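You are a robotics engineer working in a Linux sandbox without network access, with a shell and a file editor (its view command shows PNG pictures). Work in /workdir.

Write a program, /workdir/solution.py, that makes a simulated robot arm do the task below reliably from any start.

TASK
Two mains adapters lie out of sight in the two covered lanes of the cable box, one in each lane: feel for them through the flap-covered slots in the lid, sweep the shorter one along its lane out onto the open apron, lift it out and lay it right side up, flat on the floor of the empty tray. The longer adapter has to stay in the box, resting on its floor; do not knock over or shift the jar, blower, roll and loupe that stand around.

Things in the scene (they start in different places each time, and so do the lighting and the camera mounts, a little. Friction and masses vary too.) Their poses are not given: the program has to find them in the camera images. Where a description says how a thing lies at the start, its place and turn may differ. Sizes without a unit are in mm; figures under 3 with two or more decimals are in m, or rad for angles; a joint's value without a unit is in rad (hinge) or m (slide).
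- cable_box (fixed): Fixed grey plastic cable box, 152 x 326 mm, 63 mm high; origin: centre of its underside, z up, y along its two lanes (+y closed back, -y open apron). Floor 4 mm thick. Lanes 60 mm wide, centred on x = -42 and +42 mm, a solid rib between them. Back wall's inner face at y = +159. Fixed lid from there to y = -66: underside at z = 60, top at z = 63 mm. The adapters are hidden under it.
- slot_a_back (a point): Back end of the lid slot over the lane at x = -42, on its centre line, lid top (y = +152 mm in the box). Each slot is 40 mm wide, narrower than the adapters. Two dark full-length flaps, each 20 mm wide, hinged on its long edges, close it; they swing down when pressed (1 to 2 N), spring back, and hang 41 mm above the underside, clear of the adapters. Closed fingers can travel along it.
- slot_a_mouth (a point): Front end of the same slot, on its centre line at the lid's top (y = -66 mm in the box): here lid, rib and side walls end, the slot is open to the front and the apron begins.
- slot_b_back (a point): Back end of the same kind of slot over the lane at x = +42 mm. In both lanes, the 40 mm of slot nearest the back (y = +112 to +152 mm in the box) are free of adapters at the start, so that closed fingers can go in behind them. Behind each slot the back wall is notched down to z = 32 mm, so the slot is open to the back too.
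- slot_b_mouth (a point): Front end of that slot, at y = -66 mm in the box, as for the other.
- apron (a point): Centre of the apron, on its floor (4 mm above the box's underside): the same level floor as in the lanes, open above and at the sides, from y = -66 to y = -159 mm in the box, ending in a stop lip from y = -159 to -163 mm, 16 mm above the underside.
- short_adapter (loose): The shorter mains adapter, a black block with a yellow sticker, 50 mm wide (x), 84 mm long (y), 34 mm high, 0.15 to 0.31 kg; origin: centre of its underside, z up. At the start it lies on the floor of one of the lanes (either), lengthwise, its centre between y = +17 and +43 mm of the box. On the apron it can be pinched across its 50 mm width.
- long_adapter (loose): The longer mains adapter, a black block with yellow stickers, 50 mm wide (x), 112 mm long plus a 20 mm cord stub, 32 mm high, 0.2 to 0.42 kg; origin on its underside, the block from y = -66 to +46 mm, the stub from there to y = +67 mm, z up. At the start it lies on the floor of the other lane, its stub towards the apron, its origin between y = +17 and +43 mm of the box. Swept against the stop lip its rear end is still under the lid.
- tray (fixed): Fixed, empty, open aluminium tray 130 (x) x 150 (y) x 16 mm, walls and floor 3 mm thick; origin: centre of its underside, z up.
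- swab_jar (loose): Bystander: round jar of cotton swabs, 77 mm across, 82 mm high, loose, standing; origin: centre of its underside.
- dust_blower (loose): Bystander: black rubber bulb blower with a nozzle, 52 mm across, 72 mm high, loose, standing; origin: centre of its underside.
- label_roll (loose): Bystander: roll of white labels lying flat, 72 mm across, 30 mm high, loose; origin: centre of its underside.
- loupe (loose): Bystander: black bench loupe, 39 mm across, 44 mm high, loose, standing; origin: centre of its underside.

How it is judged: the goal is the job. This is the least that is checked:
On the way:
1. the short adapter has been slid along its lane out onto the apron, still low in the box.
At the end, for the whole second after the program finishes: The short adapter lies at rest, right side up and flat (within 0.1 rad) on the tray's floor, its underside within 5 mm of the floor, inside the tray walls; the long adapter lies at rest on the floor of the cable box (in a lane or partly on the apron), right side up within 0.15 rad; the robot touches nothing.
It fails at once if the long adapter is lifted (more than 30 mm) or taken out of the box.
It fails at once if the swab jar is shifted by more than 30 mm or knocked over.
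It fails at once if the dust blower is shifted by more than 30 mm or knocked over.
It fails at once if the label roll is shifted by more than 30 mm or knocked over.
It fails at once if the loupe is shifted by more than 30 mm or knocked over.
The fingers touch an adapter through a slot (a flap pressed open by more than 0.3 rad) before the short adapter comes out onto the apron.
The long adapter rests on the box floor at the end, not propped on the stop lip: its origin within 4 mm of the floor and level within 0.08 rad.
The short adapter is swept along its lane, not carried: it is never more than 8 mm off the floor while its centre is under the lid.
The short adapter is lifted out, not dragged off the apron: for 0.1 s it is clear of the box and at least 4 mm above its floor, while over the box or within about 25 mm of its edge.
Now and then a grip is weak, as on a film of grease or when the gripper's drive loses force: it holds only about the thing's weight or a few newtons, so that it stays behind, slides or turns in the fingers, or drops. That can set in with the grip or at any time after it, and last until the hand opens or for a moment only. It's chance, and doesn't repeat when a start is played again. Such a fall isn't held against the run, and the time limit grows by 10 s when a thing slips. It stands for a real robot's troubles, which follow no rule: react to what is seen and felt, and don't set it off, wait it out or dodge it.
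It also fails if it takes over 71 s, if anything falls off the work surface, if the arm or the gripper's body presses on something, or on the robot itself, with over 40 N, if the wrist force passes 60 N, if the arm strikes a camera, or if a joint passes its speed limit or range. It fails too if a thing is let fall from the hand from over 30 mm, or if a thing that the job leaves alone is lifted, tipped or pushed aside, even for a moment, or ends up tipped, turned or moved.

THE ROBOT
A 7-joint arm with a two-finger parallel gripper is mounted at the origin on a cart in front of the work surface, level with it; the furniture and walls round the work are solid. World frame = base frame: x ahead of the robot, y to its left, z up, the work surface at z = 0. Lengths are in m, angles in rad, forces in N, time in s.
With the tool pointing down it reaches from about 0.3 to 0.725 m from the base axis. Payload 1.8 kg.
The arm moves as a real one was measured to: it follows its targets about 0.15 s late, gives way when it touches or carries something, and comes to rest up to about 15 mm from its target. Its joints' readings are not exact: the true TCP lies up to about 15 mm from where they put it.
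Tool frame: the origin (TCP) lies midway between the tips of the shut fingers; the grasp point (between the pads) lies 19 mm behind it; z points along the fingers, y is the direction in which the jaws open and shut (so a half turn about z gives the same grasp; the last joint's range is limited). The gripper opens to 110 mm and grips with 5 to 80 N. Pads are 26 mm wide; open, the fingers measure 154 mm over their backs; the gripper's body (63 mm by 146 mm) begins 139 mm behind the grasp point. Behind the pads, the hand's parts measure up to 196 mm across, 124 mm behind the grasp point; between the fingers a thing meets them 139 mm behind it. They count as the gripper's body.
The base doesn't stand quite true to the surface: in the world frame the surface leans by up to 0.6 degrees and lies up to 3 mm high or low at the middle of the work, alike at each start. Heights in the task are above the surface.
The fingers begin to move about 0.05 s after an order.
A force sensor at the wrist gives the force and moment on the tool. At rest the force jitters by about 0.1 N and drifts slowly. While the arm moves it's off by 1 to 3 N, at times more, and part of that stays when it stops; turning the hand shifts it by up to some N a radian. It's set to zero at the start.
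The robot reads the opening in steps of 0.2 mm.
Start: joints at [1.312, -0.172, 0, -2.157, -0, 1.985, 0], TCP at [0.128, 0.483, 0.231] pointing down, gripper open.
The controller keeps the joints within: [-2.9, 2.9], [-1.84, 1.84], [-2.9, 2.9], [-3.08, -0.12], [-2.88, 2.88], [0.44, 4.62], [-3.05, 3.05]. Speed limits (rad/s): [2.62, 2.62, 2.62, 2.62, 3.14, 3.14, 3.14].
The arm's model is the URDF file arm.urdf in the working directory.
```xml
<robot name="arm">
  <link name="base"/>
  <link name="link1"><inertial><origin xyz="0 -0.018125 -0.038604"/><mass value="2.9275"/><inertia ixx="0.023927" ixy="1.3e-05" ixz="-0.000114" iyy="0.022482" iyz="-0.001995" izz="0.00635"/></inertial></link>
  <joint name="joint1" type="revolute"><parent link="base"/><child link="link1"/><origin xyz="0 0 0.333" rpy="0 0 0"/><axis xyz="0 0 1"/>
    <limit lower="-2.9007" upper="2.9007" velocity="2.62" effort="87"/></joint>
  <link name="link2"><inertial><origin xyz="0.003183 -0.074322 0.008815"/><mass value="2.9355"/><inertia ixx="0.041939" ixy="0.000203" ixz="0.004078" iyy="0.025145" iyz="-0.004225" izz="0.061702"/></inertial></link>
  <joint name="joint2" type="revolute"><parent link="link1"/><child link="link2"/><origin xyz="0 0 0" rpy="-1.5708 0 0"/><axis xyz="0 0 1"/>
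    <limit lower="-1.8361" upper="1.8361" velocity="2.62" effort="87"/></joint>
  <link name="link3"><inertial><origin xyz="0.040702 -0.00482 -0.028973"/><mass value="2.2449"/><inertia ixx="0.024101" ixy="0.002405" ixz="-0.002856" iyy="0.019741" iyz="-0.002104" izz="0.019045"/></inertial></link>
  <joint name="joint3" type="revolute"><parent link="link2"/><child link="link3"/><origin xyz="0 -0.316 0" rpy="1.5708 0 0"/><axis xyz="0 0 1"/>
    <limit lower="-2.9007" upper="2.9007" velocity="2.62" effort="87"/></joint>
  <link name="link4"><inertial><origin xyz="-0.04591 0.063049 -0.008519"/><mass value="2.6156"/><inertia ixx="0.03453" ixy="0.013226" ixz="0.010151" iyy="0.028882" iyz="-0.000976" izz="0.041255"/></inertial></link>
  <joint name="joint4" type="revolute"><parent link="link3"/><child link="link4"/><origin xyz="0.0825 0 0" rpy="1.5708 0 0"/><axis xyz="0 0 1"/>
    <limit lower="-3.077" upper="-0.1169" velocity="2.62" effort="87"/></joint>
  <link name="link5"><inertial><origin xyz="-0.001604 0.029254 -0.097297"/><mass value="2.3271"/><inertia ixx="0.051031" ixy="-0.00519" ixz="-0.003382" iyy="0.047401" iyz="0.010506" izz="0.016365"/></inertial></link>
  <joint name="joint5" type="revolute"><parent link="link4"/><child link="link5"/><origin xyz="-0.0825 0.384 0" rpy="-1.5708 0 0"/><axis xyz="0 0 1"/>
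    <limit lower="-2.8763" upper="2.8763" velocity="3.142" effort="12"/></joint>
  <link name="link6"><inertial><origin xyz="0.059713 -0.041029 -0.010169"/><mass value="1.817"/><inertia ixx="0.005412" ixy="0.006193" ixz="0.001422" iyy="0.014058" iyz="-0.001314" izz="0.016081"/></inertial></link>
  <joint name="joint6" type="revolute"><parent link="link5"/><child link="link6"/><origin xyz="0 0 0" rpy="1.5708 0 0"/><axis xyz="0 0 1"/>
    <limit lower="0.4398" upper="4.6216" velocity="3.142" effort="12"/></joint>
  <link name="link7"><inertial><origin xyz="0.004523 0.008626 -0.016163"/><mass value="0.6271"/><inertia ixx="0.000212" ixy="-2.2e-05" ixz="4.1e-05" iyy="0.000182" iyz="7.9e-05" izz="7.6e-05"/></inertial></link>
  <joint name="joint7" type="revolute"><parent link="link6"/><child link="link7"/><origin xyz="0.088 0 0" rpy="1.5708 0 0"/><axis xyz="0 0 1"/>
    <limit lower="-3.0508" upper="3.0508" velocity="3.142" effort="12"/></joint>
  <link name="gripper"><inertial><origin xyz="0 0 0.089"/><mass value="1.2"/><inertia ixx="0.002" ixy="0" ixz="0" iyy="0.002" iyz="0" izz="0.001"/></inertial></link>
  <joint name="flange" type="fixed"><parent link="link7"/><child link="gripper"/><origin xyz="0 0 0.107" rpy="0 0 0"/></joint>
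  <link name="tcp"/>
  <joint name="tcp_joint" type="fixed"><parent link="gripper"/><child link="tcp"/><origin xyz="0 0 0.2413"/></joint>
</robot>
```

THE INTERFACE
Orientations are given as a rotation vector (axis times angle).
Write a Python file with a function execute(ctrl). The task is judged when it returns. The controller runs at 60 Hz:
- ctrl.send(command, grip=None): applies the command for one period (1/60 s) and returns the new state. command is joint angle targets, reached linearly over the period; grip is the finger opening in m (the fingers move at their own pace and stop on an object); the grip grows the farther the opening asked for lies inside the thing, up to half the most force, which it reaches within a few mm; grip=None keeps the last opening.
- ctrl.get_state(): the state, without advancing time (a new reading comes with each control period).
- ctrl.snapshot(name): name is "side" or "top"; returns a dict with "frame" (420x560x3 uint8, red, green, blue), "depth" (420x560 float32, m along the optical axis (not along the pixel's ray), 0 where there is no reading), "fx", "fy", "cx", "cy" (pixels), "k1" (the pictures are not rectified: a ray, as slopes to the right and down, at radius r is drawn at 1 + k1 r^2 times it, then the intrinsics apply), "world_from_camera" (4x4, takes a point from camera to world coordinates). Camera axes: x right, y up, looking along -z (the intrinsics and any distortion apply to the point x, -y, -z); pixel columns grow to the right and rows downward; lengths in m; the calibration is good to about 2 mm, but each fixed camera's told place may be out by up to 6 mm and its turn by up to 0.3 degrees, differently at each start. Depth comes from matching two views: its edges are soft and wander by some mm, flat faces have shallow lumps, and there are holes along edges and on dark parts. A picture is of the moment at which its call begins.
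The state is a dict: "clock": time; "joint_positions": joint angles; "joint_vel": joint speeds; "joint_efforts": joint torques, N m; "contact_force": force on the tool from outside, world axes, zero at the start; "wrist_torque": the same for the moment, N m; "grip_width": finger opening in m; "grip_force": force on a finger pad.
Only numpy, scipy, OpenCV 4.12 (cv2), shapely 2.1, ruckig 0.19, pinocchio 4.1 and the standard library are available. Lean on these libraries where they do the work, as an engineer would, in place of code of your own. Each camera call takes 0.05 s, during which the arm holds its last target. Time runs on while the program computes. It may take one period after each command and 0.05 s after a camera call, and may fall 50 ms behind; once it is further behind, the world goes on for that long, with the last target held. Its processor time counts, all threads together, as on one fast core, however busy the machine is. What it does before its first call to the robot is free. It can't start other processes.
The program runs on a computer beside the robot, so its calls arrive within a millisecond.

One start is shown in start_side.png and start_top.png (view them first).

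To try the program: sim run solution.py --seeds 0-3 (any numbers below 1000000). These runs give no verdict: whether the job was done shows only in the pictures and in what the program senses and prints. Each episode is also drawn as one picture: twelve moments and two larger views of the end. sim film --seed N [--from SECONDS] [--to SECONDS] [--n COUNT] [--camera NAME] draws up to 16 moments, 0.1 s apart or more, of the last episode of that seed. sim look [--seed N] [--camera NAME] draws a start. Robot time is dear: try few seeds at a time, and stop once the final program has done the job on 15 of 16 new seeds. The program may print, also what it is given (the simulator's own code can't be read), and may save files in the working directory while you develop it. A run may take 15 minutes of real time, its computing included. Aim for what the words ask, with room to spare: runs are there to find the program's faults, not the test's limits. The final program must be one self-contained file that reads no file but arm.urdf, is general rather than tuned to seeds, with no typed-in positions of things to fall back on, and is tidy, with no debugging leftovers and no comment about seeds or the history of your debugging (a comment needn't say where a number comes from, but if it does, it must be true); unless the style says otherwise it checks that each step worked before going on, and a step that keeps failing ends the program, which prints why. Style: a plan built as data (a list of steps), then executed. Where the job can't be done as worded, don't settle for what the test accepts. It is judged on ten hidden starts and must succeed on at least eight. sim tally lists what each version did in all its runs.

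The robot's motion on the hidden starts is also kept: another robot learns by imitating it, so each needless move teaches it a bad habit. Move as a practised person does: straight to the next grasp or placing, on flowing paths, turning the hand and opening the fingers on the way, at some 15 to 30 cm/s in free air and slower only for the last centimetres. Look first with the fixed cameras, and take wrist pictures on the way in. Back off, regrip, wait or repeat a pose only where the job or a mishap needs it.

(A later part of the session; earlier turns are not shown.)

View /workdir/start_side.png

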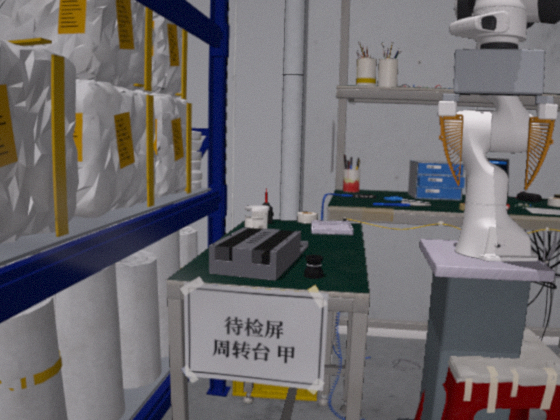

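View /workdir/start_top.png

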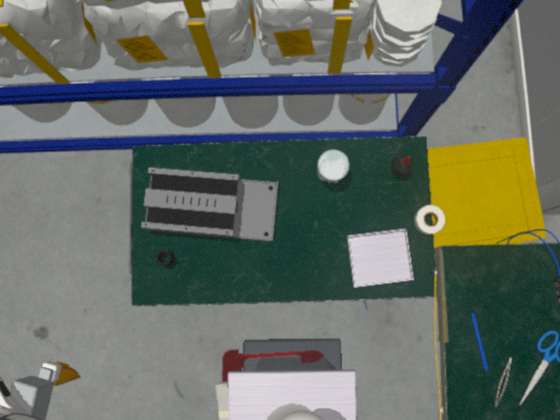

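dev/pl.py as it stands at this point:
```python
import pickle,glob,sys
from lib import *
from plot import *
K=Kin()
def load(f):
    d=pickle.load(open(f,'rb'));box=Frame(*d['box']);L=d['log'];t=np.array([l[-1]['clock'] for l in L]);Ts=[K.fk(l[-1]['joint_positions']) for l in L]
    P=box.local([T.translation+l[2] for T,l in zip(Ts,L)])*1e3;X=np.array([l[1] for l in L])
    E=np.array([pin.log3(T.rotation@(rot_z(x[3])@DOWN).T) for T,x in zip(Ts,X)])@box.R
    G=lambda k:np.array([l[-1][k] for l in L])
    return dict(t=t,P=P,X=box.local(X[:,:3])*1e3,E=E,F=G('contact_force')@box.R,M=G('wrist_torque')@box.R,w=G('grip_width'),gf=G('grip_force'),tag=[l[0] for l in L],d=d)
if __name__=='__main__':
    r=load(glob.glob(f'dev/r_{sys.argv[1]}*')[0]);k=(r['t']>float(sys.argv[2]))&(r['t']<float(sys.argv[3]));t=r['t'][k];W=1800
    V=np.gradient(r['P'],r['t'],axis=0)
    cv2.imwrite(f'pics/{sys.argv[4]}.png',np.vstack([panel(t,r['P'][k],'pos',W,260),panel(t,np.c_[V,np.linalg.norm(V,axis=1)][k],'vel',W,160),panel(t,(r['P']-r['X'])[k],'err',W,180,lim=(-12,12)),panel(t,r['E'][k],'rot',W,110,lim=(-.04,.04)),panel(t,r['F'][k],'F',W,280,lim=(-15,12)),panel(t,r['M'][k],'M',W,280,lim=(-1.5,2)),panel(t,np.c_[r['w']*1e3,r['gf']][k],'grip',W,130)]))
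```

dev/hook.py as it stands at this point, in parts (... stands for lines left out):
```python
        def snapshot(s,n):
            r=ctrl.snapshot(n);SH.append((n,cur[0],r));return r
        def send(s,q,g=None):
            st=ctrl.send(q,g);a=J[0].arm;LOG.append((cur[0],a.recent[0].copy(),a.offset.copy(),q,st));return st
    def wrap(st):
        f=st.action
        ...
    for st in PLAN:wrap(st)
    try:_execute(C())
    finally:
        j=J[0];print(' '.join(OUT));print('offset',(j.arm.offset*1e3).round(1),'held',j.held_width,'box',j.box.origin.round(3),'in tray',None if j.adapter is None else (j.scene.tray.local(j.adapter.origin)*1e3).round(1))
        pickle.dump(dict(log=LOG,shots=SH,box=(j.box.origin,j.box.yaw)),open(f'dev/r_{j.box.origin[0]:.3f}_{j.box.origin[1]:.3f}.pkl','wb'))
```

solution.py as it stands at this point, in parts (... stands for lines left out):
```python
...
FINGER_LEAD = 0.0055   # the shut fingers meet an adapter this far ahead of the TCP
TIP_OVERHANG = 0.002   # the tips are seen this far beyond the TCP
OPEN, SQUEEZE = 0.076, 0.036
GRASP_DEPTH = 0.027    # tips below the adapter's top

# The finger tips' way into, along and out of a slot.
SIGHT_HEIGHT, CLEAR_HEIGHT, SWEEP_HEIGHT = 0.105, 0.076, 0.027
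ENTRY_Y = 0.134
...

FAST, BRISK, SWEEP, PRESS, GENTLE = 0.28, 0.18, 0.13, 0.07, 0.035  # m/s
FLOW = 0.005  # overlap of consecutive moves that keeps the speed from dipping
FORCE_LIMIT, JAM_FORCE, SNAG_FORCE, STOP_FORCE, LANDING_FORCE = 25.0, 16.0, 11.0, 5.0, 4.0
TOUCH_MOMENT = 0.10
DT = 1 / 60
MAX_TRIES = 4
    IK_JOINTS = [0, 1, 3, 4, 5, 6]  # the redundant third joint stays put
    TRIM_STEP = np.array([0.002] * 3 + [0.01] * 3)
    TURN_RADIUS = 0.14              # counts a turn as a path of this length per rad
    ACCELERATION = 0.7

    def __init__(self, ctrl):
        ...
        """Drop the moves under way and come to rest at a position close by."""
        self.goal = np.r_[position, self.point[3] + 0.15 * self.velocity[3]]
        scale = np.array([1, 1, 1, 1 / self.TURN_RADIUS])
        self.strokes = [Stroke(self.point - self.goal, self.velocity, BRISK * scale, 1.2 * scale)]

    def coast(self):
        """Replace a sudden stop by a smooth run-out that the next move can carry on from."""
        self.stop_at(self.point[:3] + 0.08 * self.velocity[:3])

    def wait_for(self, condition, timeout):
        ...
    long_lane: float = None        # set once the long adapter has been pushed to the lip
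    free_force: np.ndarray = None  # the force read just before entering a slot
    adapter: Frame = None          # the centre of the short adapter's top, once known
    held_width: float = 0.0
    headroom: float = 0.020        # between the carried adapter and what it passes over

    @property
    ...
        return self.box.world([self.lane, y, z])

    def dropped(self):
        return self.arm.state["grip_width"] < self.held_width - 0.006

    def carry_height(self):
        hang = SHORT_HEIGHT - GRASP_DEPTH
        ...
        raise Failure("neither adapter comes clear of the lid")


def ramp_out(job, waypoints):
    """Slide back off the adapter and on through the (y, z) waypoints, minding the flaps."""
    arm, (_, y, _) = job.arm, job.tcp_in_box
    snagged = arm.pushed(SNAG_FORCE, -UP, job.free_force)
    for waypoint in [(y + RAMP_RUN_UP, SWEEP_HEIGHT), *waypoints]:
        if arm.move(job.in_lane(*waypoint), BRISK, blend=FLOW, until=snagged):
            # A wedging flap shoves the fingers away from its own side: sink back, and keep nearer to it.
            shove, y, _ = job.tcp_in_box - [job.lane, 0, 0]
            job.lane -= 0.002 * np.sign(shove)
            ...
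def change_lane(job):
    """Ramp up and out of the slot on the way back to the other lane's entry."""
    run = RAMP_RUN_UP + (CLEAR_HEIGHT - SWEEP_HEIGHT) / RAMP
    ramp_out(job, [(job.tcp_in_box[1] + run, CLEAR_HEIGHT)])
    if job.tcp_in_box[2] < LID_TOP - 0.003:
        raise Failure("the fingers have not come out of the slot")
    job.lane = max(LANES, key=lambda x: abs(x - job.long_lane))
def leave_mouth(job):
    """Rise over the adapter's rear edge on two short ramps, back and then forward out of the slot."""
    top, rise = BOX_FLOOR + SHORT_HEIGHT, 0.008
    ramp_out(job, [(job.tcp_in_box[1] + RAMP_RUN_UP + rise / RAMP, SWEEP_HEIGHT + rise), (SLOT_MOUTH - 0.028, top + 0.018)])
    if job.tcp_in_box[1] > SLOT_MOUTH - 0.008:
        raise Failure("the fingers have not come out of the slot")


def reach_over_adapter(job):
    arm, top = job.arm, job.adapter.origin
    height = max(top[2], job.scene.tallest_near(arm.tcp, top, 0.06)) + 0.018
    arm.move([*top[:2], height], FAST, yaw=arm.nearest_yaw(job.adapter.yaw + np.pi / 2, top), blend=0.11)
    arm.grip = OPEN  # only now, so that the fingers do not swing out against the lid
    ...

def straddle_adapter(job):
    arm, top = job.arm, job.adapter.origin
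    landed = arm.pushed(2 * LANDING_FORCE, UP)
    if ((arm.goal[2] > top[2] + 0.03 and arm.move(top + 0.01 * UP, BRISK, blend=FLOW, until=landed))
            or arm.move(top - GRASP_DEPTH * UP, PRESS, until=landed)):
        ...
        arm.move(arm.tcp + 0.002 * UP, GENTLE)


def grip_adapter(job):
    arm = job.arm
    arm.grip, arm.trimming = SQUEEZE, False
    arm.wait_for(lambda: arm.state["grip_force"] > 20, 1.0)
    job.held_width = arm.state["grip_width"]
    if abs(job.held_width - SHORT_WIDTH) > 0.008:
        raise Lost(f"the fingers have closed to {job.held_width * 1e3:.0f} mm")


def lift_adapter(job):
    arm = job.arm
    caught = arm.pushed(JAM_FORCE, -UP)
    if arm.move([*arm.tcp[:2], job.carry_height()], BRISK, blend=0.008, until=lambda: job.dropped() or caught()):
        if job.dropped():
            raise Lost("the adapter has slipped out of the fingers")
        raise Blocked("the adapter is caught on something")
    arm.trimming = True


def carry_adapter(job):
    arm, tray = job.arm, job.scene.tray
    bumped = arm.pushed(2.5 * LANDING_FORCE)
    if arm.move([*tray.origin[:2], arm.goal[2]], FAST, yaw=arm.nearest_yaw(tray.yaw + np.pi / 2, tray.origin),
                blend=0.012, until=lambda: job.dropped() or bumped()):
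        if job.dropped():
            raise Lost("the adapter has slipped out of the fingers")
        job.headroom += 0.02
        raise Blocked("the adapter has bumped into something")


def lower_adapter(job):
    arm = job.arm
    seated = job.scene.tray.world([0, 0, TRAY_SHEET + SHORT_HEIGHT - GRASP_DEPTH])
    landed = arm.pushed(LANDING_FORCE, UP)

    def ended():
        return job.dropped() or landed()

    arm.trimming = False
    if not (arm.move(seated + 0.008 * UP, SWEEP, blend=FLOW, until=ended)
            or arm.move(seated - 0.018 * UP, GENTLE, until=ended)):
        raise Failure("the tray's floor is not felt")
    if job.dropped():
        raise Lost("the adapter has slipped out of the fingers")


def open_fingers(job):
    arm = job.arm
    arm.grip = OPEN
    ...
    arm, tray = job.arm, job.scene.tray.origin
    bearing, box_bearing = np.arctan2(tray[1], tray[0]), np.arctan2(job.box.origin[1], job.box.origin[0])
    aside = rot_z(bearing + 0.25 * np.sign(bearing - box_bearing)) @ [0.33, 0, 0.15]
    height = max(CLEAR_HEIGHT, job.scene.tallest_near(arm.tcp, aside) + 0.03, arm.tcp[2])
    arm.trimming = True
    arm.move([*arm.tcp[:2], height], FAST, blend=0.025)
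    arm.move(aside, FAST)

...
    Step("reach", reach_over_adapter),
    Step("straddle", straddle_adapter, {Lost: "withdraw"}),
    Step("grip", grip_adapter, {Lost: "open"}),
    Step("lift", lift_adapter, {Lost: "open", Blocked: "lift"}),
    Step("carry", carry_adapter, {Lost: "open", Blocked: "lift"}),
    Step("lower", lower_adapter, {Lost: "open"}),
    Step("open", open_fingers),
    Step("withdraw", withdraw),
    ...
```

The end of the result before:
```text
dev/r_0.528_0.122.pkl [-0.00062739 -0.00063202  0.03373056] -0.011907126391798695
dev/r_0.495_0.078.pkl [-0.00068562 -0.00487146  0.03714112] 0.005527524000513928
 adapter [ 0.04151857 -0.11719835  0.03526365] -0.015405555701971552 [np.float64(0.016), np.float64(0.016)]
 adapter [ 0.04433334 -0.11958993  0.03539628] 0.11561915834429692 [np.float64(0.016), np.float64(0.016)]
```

```bash
cd /workdir; bash dev/go.sh 0,2,4,5; python3 dev/pl.py 0.558_0.200 2 21 p0
```

View /workdir/pics/p0.png

```text
seed 0: ran (20.22 s)
  peaks (forces smoothed over 0.04 s; joint_speed as a share of its limit): {'wrist_N': 9.58, 'joint_speed': 0.66}
  printed:
    the adapter in the lane at x = -42 mm feels 108 mm long
    the adapter in the lane at x = +42 mm feels 83 mm long
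    the short adapter lies in the tray, 24 mm from the nearest wall
    survey@0.0[-414, 305, 229] approach@2.1[-44, 142, 105] sight the@2.1[-45, 141, 93] enter the@3.2[-40, 138, 44] feel in t@4.2[-40, 86, 27] sweep the@5.8[-41, -45, 28] change la@7.0[-42, 77, 72] enter the@8.6[43, 139, 45] feel in t@9.4[43, 91, 26] sweep the@11.2[43, -70, 26] leave the@12.3[44, -81, 50] reach@13.4[42, -116, 56] straddle@14.3[40, -119, 12] grip@14.5[40, -118, 11] lift@15.0[41, -118, 43] carry@16.1[-110, -267, 63] lower@17.1[-126, -283, 7] open@17.2[-125, -283, 6] withdraw@18.9[-277, -327, 149] check@18.9[-277, -327, 149]
    offset [ -1.4  -1.3 -12.4] held 0.048051 box [0.558 0.2   0.   ] in tray [-2.1  5.8 35.6]
seed 2: ran (20.64 s, 0.06 s of it while the program computed)
  peaks (forces smoothed over 0.04 s; joint_speed as a share of its limit): {'wrist_N': 8.86, 'joint_speed': 0.66}
  printed:
    the adapter in the lane at x = -42 mm feels 108 mm long
    the adapter in the lane at x = +42 mm feels 82 mm long
    the short adapter lies in the tray, 25 mm from the nearest wall
    survey@0.0[-483, 194, 229] approach@2.3[-43, 142, 105] sight the@2.3[-45, 142, 91] enter the@3.4[-41, 137, 45] feel in t@4.4[-41, 85, 27] sweep the@6.0[-40, -46, 29] change la@7.2[-43, 75, 72] enter the@8.7[42, 137, 45] feel in t@9.7[43, 83, 26] sweep the@11.4[43, -71, 27] leave the@12.6[44, -83, 50] reach@13.7[40, -117, 56] straddle@14.6[42, -119, 12] grip@14.7[43, -119, 11] lift@15.2[43, -119, 42] carry@16.3[39, -312, 63] lower@17.2[39, -331, 9] open@17.4[40, -331, 8] withdraw@19.3[-194, -401, 149] check@19.3[-194, -401, 149]
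    offset [ -2.5  -0.1 -13.4] held 0.048051 box [0.561 0.195 0.   ] in tray [ 0.1  5.  35.9]
seed 4: ran (15.42 s, 0.16 s of it while the program computed)
  peaks (forces smoothed over 0.04 s; joint_speed as a share of its limit): {'wrist_N': 9.2, 'joint_speed': 0.66}
  printed:
    the adapter in the lane at x = -42 mm feels 84 mm long
    the short adapter lies in the tray, 21 mm from the nearest wall
    survey@0.0[-429, 226, 229] approach@2.2[-44, 142, 105] sight the@2.2[-55, 139, 93] enter the@3.4[-40, 139, 45] feel in t@4.3[-39, 91, 27] sweep the@6.6[-41, -70, 29] leave the@7.8[-40, -78, 51] reach@8.9[-43, -113, 56] straddle@9.8[-42, -117, 11] grip@10.0[-42, -117, 11] lift@10.3[-42, -117, 24] carry@11.5[-2, -325, 43] lower@12.1[1, -347, 13] open@12.3[3, -348, 13] withdraw@14.1[-200, -398, 149] check@14.1[-200, -398, 149]
    offset [-11.8  -1.2 -12.5] held 0.048051 box [0.529 0.212 0.   ] in tray [-2.3  9.3 36.7]
seed 5: ran (15.9 s, 0.15 s of it while the program computed)
  peaks (forces smoothed over 0.04 s; joint_speed as a share of its limit): {'wrist_N': 8.97, 'joint_speed': 0.66}
  printed:
    the adapter in the lane at x = -42 mm feels 83 mm long
    the short adapter lies in the tray, 22 mm from the nearest wall
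    survey@0.0[-472, 320, 229] approach@2.5[-44, 142, 105] sight the@2.5[-51, 140, 94] enter the@3.6[-40, 138, 44] feel in t@4.7[-40, 76, 27] sweep the@7.0[-42, -70, 28] leave the@8.2[-40, -79, 52] reach@9.2[-42, -114, 55] straddle@10.1[-44, -118, 12] grip@10.3[-43, -118, 11] lift@10.7[-44, -118, 24] carry@11.7[-22, -310, 42] lower@12.5[-21, -332, 10] open@12.6[-20, -333, 9] withdraw@14.6[-263, -345, 149] check@14.6[-263, -345, 149]
    offset [ -7.1  -1.1 -10.5] held 0.048051 box [0.562 0.113 0.   ] in tray [ 3.  -6.8 34.4]
4 run
```

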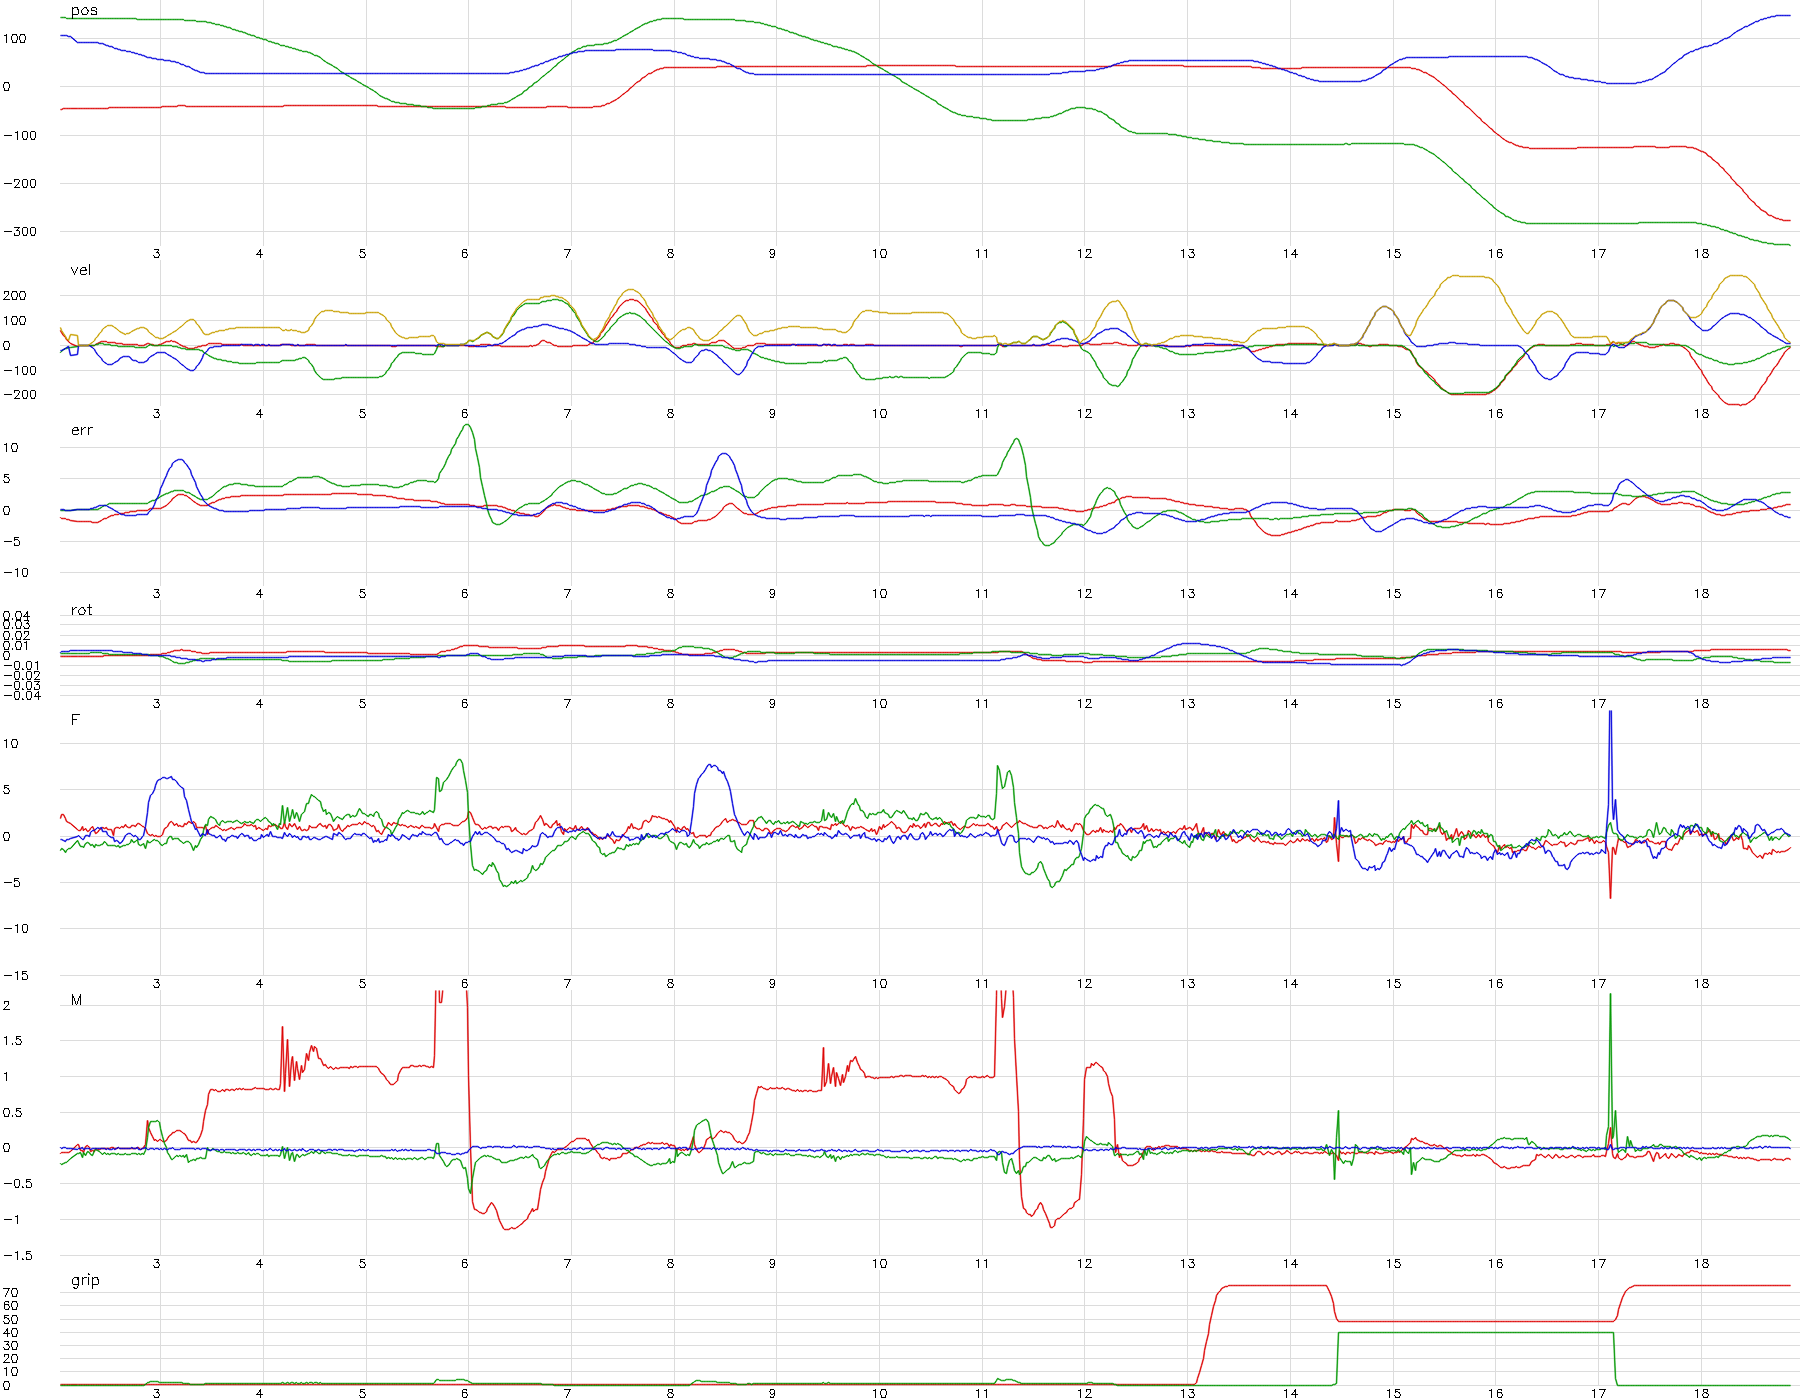

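```bash
cd /workdir; python3 - <<'E'
s=open('solution.py').read()
def rep(a,b):
    global s
    assert s.count(a)==1,a
    s=s.replace(a,b)
def between(a,b,new):
    global s
    i=s.index(a);j=s.index(b,i);s=s[:i]+new+s[j:]
rep("self.stop_at(self.point[:3] + 0.08 * self.velocity[:3])","self.stop_at(self.point[:3] + self.velocity[:3] * (0.08 + abs(self.velocity[:3]) / (2 * self.BRAKING)))")
rep("ACCELERATION = 0.7","ACCELERATION, BRAKING = 0.7, 1.2")
rep("BRISK * scale, 1.2 * scale","FAST * scale, self.BRAKING * scale")
rep("def ramp_out(job, waypoints):","def ramp_out(job, waypoints, last_blend):")
rep('''    for waypoint in [(y + RAMP_RUN_UP, SWEEP_HEIGHT), *waypoints]:
        if arm.move(job.in_lane(*waypoint), BRISK, blend=FLOW, until=snagged):''','''    for waypoint in [(y + RAMP_RUN_UP, SWEEP_HEIGHT), *waypoints]:
        blend = last_blend if waypoint is waypoints[-1] else FLOW
        if arm.move(job.in_lane(*waypoint), BRISK, blend=blend, until=snagged):''')
rep('''CLEAR_HEIGHT)])
    if job.tcp_in_box[2] < LID_TOP - 0.003:''','''CLEAR_HEIGHT)], last_blend=0.02)
    if job.tcp_in_box[2] < LID_TOP - 0.008:''')
rep('''    ramp_out(job, [(job.tcp_in_box[1] + RAMP_RUN_UP + rise / RAMP, SWEEP_HEIGHT + rise), (SLOT_MOUTH - 0.028, top + 0.018)])
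    if job.tcp_in_box[1] > SLOT_MOUTH - 0.008:''','''    turning_point = (job.tcp_in_box[1] + RAMP_RUN_UP + rise / RAMP, SWEEP_HEIGHT + rise)
    ramp_out(job, [turning_point, (SLOT_MOUTH - 0.040, top + HOVER)], last_blend=0.008)
    if job.tcp_in_box[1] > SLOT_MOUTH - 0.008:''')
rep("top, 0.06)) + 0.018","top, 0.06)) + HOVER")
rep("GRASP_DEPTH = 0.027    # tips below the adapter's top\n","GRASP_DEPTH = 0.027    # tips below the adapter's top\nHOVER = 0.020          # tips above it on the way there\n")
rep("    held_width: float = 0.0\n","")
rep('''< self.held_width - 0.006
''','''< SQUEEZE + 0.003

    def check_held(self):
        if self.dropped():
            self.arm.coast()
            raise Lost("the adapter has slipped out of the fingers")
''')
between('def grip_adapter','def open_fingers','''def grip_adapter(job):
    arm = job.arm
    arm.grip, arm.trimming = SQUEEZE, False
    arm.wait_for(lambda: arm.state["grip_force"] > 20 or job.dropped(), 0.6)
    width = arm.state["grip_width"]
    if abs(width - SHORT_WIDTH) > 0.008:
        raise Lost(f"the fingers have closed to {width * 1e3:.0f} mm")


def lift_adapter(job):
    arm = job.arm
    caught = arm.pushed(JAM_FORCE, -UP)
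    if arm.move([*arm.tcp[:2], job.carry_height()], BRISK, blend=0.008, until=lambda: job.dropped() or caught()):
        job.check_held()
        raise Blocked("the adapter is caught on something")
    arm.trimming = True


def carry_adapter(job):
    arm, tray = job.arm, job.scene.tray
    bumped = arm.pushed(BUMP_FORCE)
    if arm.move([*tray.origin[:2], arm.goal[2]], FAST, yaw=arm.nearest_yaw(tray.yaw + np.pi / 2, tray.origin),
                blend=0.015, until=lambda: job.dropped() or bumped()):
        job.check_held()
        job.headroom += 0.02
        raise Blocked("the adapter has bumped into something")


def lower_adapter(job):
    """Down until the tray carries the adapter, however it now sits in the fingers."""
    arm = job.arm
    seated = job.scene.tray.world([0, 0, TRAY_SHEET + SHORT_HEIGHT - GRASP_DEPTH])
    bumped, landed = arm.pushed(BUMP_FORCE, UP), arm.pushed(LANDING_FORCE, UP)
    arm.trimming = False
    arm.move(seated + 0.008 * UP, SWEEP, blend=FLOW, until=lambda: job.dropped() or bumped())
    job.check_held()
    if not arm.move(seated - 0.02 * UP, GENTLE, until=lambda: job.dropped() or landed()):
        raise Failure("the tray's floor is not felt")


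''')
rep("FORCE_LIMIT, JAM_FORCE, SNAG_FORCE, STOP_FORCE, LANDING_FORCE = 25.0, 16.0, 11.0, 5.0, 4.0\nTOUCH_MOMENT = 0.10","FORCE_LIMIT, JAM_FORCE, SNAG_FORCE, BUMP_FORCE, STOP_FORCE, LANDING_FORCE = 25, 16, 11, 9, 5, 5  # N\nTOUCH_MOMENT = 0.10  # N m")
rep("arm.pushed(2 * LANDING_FORCE, UP)","arm.pushed(BUMP_FORCE, UP)")
rep('''tallest_near(arm.tcp, aside) + 0.03, arm.tcp[2])''','''tallest_near(arm.goal, aside) + 0.03, arm.goal[2])''')
rep("arm.move([*arm.tcp[:2], height], FAST, blend=0.025)","arm.move([*arm.goal[:2], height], FAST, blend=0.025)")
rep('lift_adapter, {Lost: "open"','lift_adapter, {Lost: "withdraw"')
rep('carry_adapter, {Lost: "open"','carry_adapter, {Lost: "withdraw"')
rep('lower_adapter, {Lost: "open"','lower_adapter, {Lost: "withdraw"')
open('solution.py','w').write(s)
h=open('dev/hook.py').read().replace("'held',j.held_width,","")
h=h.replace("            st=ctrl.send(q,g)","""            if DROP and cur[0] in('lift','carry'):
                j=J[0];p=j.arm.tcp;tr=j.scene.tray.origin;a0=j.adapter.origin
                if D[0] is None: D[0]=DROP[int(j.box.origin[0]*1e4)%len(DROP)];print('drop mode',D[0])
                go={'stay':True,'lip':np.linalg.norm((p-a0)[:2])>.025,'mid':np.linalg.norm((p-a0)[:2])>.07,'rim':np.linalg.norm((p-tr)[:2])<.10}[D[0]]
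                if go and D[1]<(26 if D[0]=='stay' else 9): D[1]+=1;g=.053
            st=ctrl.send(q,g)""").replace("LOG=[];","LOG=[];D=[None,0];")
open('dev/hook.py','w').write(h)
E
cat > dev/go.sh <<'E'
cd /workdir; (cat solution.py; echo "DROP=[$2]"; cat dev/hook.py) > dev/run.py; sim run dev/run.py --seeds $1
E
bash dev/go.sh 6 "'stay'"; bash dev/go.sh 7 "'lip'"; bash dev/go.sh 8 "'mid'"; bash dev/go.sh 9-10 "'rim'"
```

```text
seed 6: ran (21.02 s, 0.08 s of it while the program computed)
  peaks (forces smoothed over 0.04 s; joint_speed as a share of its limit): {'wrist_N': 9.8, 'joint_speed': 0.63}
  printed:
    the adapter in the lane at x = -42 mm feels 84 mm long
    drop mode stay
    'carry' failed: the adapter has slipped out of the fingers; going on from 'withdraw'
    'check' failed: the adapter is not well inside the tray; going on from 'reach'
    the short adapter lies in the tray, 26 mm from the nearest wall
    survey@0.0[-457, 367, 229] approach@2.4[-43, 143, 105] sight the@2.4[-51, 141, 92] enter the@3.6[-41, 138, 44] feel in t@4.7[-41, 72, 27] sweep the@6.9[-41, -70, 27] leave the@8.1[-41, -87, 53] reach@9.2[-41, -115, 58] straddle@10.1[-43, -118, 11] grip@10.3[-43, -118, 11] lift@10.7[-42, -118, 27] carry@10.9[-43, -119, 43] withdraw@12.8[-335, -293, 150] check@12.8[-335, -293, 150] reach@14.4[-67, -129, 62] straddle@15.4[-45, -116, 8] grip@15.5[-45, -116, 8] lift@15.9[-44, -116, 23] carry@16.9[-152, -249, 43] lower@17.9[-167, -268, 5] open@18.0[-165, -268, 4] withdraw@19.7[-335, -294, 149] check@19.7[-335, -294, 149]
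    offset [ -8.   -1.9 -12.9] box [0.603 0.14  0.   ] in tray [-0.9 -2.9 34.9]
seed 6 drawn, picture: /workdir/pics/film_21_6.png
1 run
seed 7: ran (15.07 s)
  peaks (forces smoothed over 0.04 s; joint_speed as a share of its limit): {'wrist_N': 16.61, 'joint_speed': 0.65}
  printed:
    the adapter in the lane at x = -42 mm feels 84 mm long
    drop mode lip
    the short adapter lies in the tray, 11 mm from the nearest wall
    survey@0.0[-548, 335, 229] approach@2.6[-43, 143, 105] sight the@2.6[-49, 145, 93] enter the@3.7[-40, 138, 45] feel in t@4.6[-41, 91, 27] sweep the@6.9[-42, -69, 27] leave the@8.1[-41, -87, 52] reach@9.2[-42, -114, 57] straddle@10.1[-43, -117, 11] grip@10.3[-43, -117, 11] lift@10.7[-43, -117, 23] carry@11.6[-118, -258, 48] lower@12.0[-132, -282, 29] open@12.2[-131, -281, 27] withdraw@13.7[-302, -321, 149] check@13.7[-302, -321, 149]
    offset [ -5.3   3.1 -11.1] box [0.611 0.06  0.   ] in tray [ 2.5 18.8 36.8]
seed 7 drawn, picture: /workdir/pics/film_22_7.png
1 run
seed 8: ran (25.13 s)
  peaks (forces smoothed over 0.04 s; joint_speed as a share of its limit): {'wrist_N': 7.83, 'joint_speed': 0.65}
  printed:
    the adapter in the lane at x = -42 mm feels 111 mm long
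    the adapter in the lane at x = +42 mm feels 85 mm long
    drop mode mid
    'carry' failed: the adapter has slipped out of the fingers; going on from 'withdraw'
    'check' failed: the adapter is not well inside the tray; going on from 'reach'
    the short adapter lies in the tray, 26 mm from the nearest wall
    survey@0.0[-389, 328, 229] approach@2.1[-44, 142, 105] sight the@2.1[-52, 141, 94] enter the@3.2[-40, 138, 44] feel in t@4.3[-40, 74, 27] sweep the@5.7[-41, -43, 28] change la@6.8[-41, 59, 64] enter the@8.3[42, 139, 43] feel in t@9.2[42, 85, 26] sweep the@10.8[42, -68, 26] leave the@12.1[43, -91, 52] reach@13.1[43, -115, 57] straddle@14.0[39, -115, 11] grip@14.2[39, -115, 11] lift@14.7[39, -116, 43] carry@15.6[15, -269, 65] withdraw@17.3[-263, -346, 149] check@17.3[-263, -346, 149] reach@18.7[-29, -252, 63] straddle@19.6[-4, -242, 7] grip@19.8[-4, -242, 7] lift@20.2[-4, -242, 24] carry@20.9[-1, -341, 43] lower@21.7[-1, -365, 10] open@21.8[0, -366, 9] withdraw@23.8[-263, -346, 149] check@23.8[-263, -346, 149]
    offset [ -7.8  -1.  -11.2] box [0.526 0.165 0.   ] in tray [ 0.8 -3.  33.5]
seed 8 drawn, picture: /workdir/pics/film_23_8.png
1 run
seed 9: ran (14.23 s, 0.07 s of it while the program computed)
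  peaks (forces smoothed over 0.04 s; joint_speed as a share of its limit): {'wrist_N': 7.08, 'joint_speed': 0.62}
  printed:
    the adapter in the lane at x = -42 mm feels 80 mm long
    drop mode rim
    'lower' failed: the adapter has slipped out of the fingers; going on from 'withdraw'
    the short adapter lies in the tray, 9 mm from the nearest wall
    survey@0.0[-283, 390, 229] approach@2.0[-44, 143, 106] sight the@2.0[-46, 142, 96] enter the@3.1[-41, 138, 43] feel in t@4.0[-41, 88, 28] sweep the@6.3[-41, -73, 28] leave the@7.5[-41, -87, 52] reach@8.6[-43, -118, 58] straddle@9.5[-41, -120, 11] grip@9.7[-41, -120, 11] lift@10.0[-42, -120, 24] carry@11.1[19, -307, 45] lower@11.1[21, -313, 46] withdraw@12.9[-230, -292, 149] check@12.9[-230, -292, 149]
    offset [ -1.6  -1.3 -10.4] box [0.462 0.136 0.   ] in tray [ 19.9 -20.8  35.5]
seed 10: ran (19.42 s, 0.16 s of it while the program computed)
  peaks (forces smoothed over 0.04 s; joint_speed as a share of its limit): {'wrist_N': 8.47, 'joint_speed': 0.63}
  printed:
    the adapter in the lane at x = -42 mm feels 107 mm long
    the adapter in the lane at x = +42 mm feels 83 mm long
    drop mode rim
    'lower' failed: the adapter has slipped out of the fingers; going on from 'withdraw'
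    the short adapter lies in the tray, 4 mm from the nearest wall
    survey@0.0[-453, 421, 229] approach@2.6[-43, 143, 105] sight the@2.6[-50, 145, 93] enter the@3.7[-40, 138, 44] feel in t@4.7[-41, 80, 27] sweep the@6.3[-41, -46, 27] change la@7.4[-41, 55, 64] enter the@9.0[42, 138, 43] feel in t@10.1[42, 70, 26] sweep the@11.7[42, -71, 26] leave the@12.9[43, -90, 51] reach@13.9[42, -118, 57] straddle@14.8[41, -119, 12] grip@15.0[41, -119, 12] lift@15.5[42, -120, 44] carry@16.8[-178, -265, 66] lower@16.8[-180, -267, 66] withdraw@18.1[-378, -273, 149] check@18.1[-378, -273, 149]
    offset [ -6.8   1.9 -11.2] box [0.614 0.101 0.   ] in tray [-24.  -16.   35.5]
seed 9 drawn, picture: /workdir/pics/film_25_9.png
seed 10 drawn, picture: /workdir/pics/film_25_10.png
2 run
```

View /workdir/pics/film_25_10.png

```bash
cd /workdir; python3 dev/pl.py 0.611_0.060 9.5 14 p0
```

View /workdir/pics/p0.png

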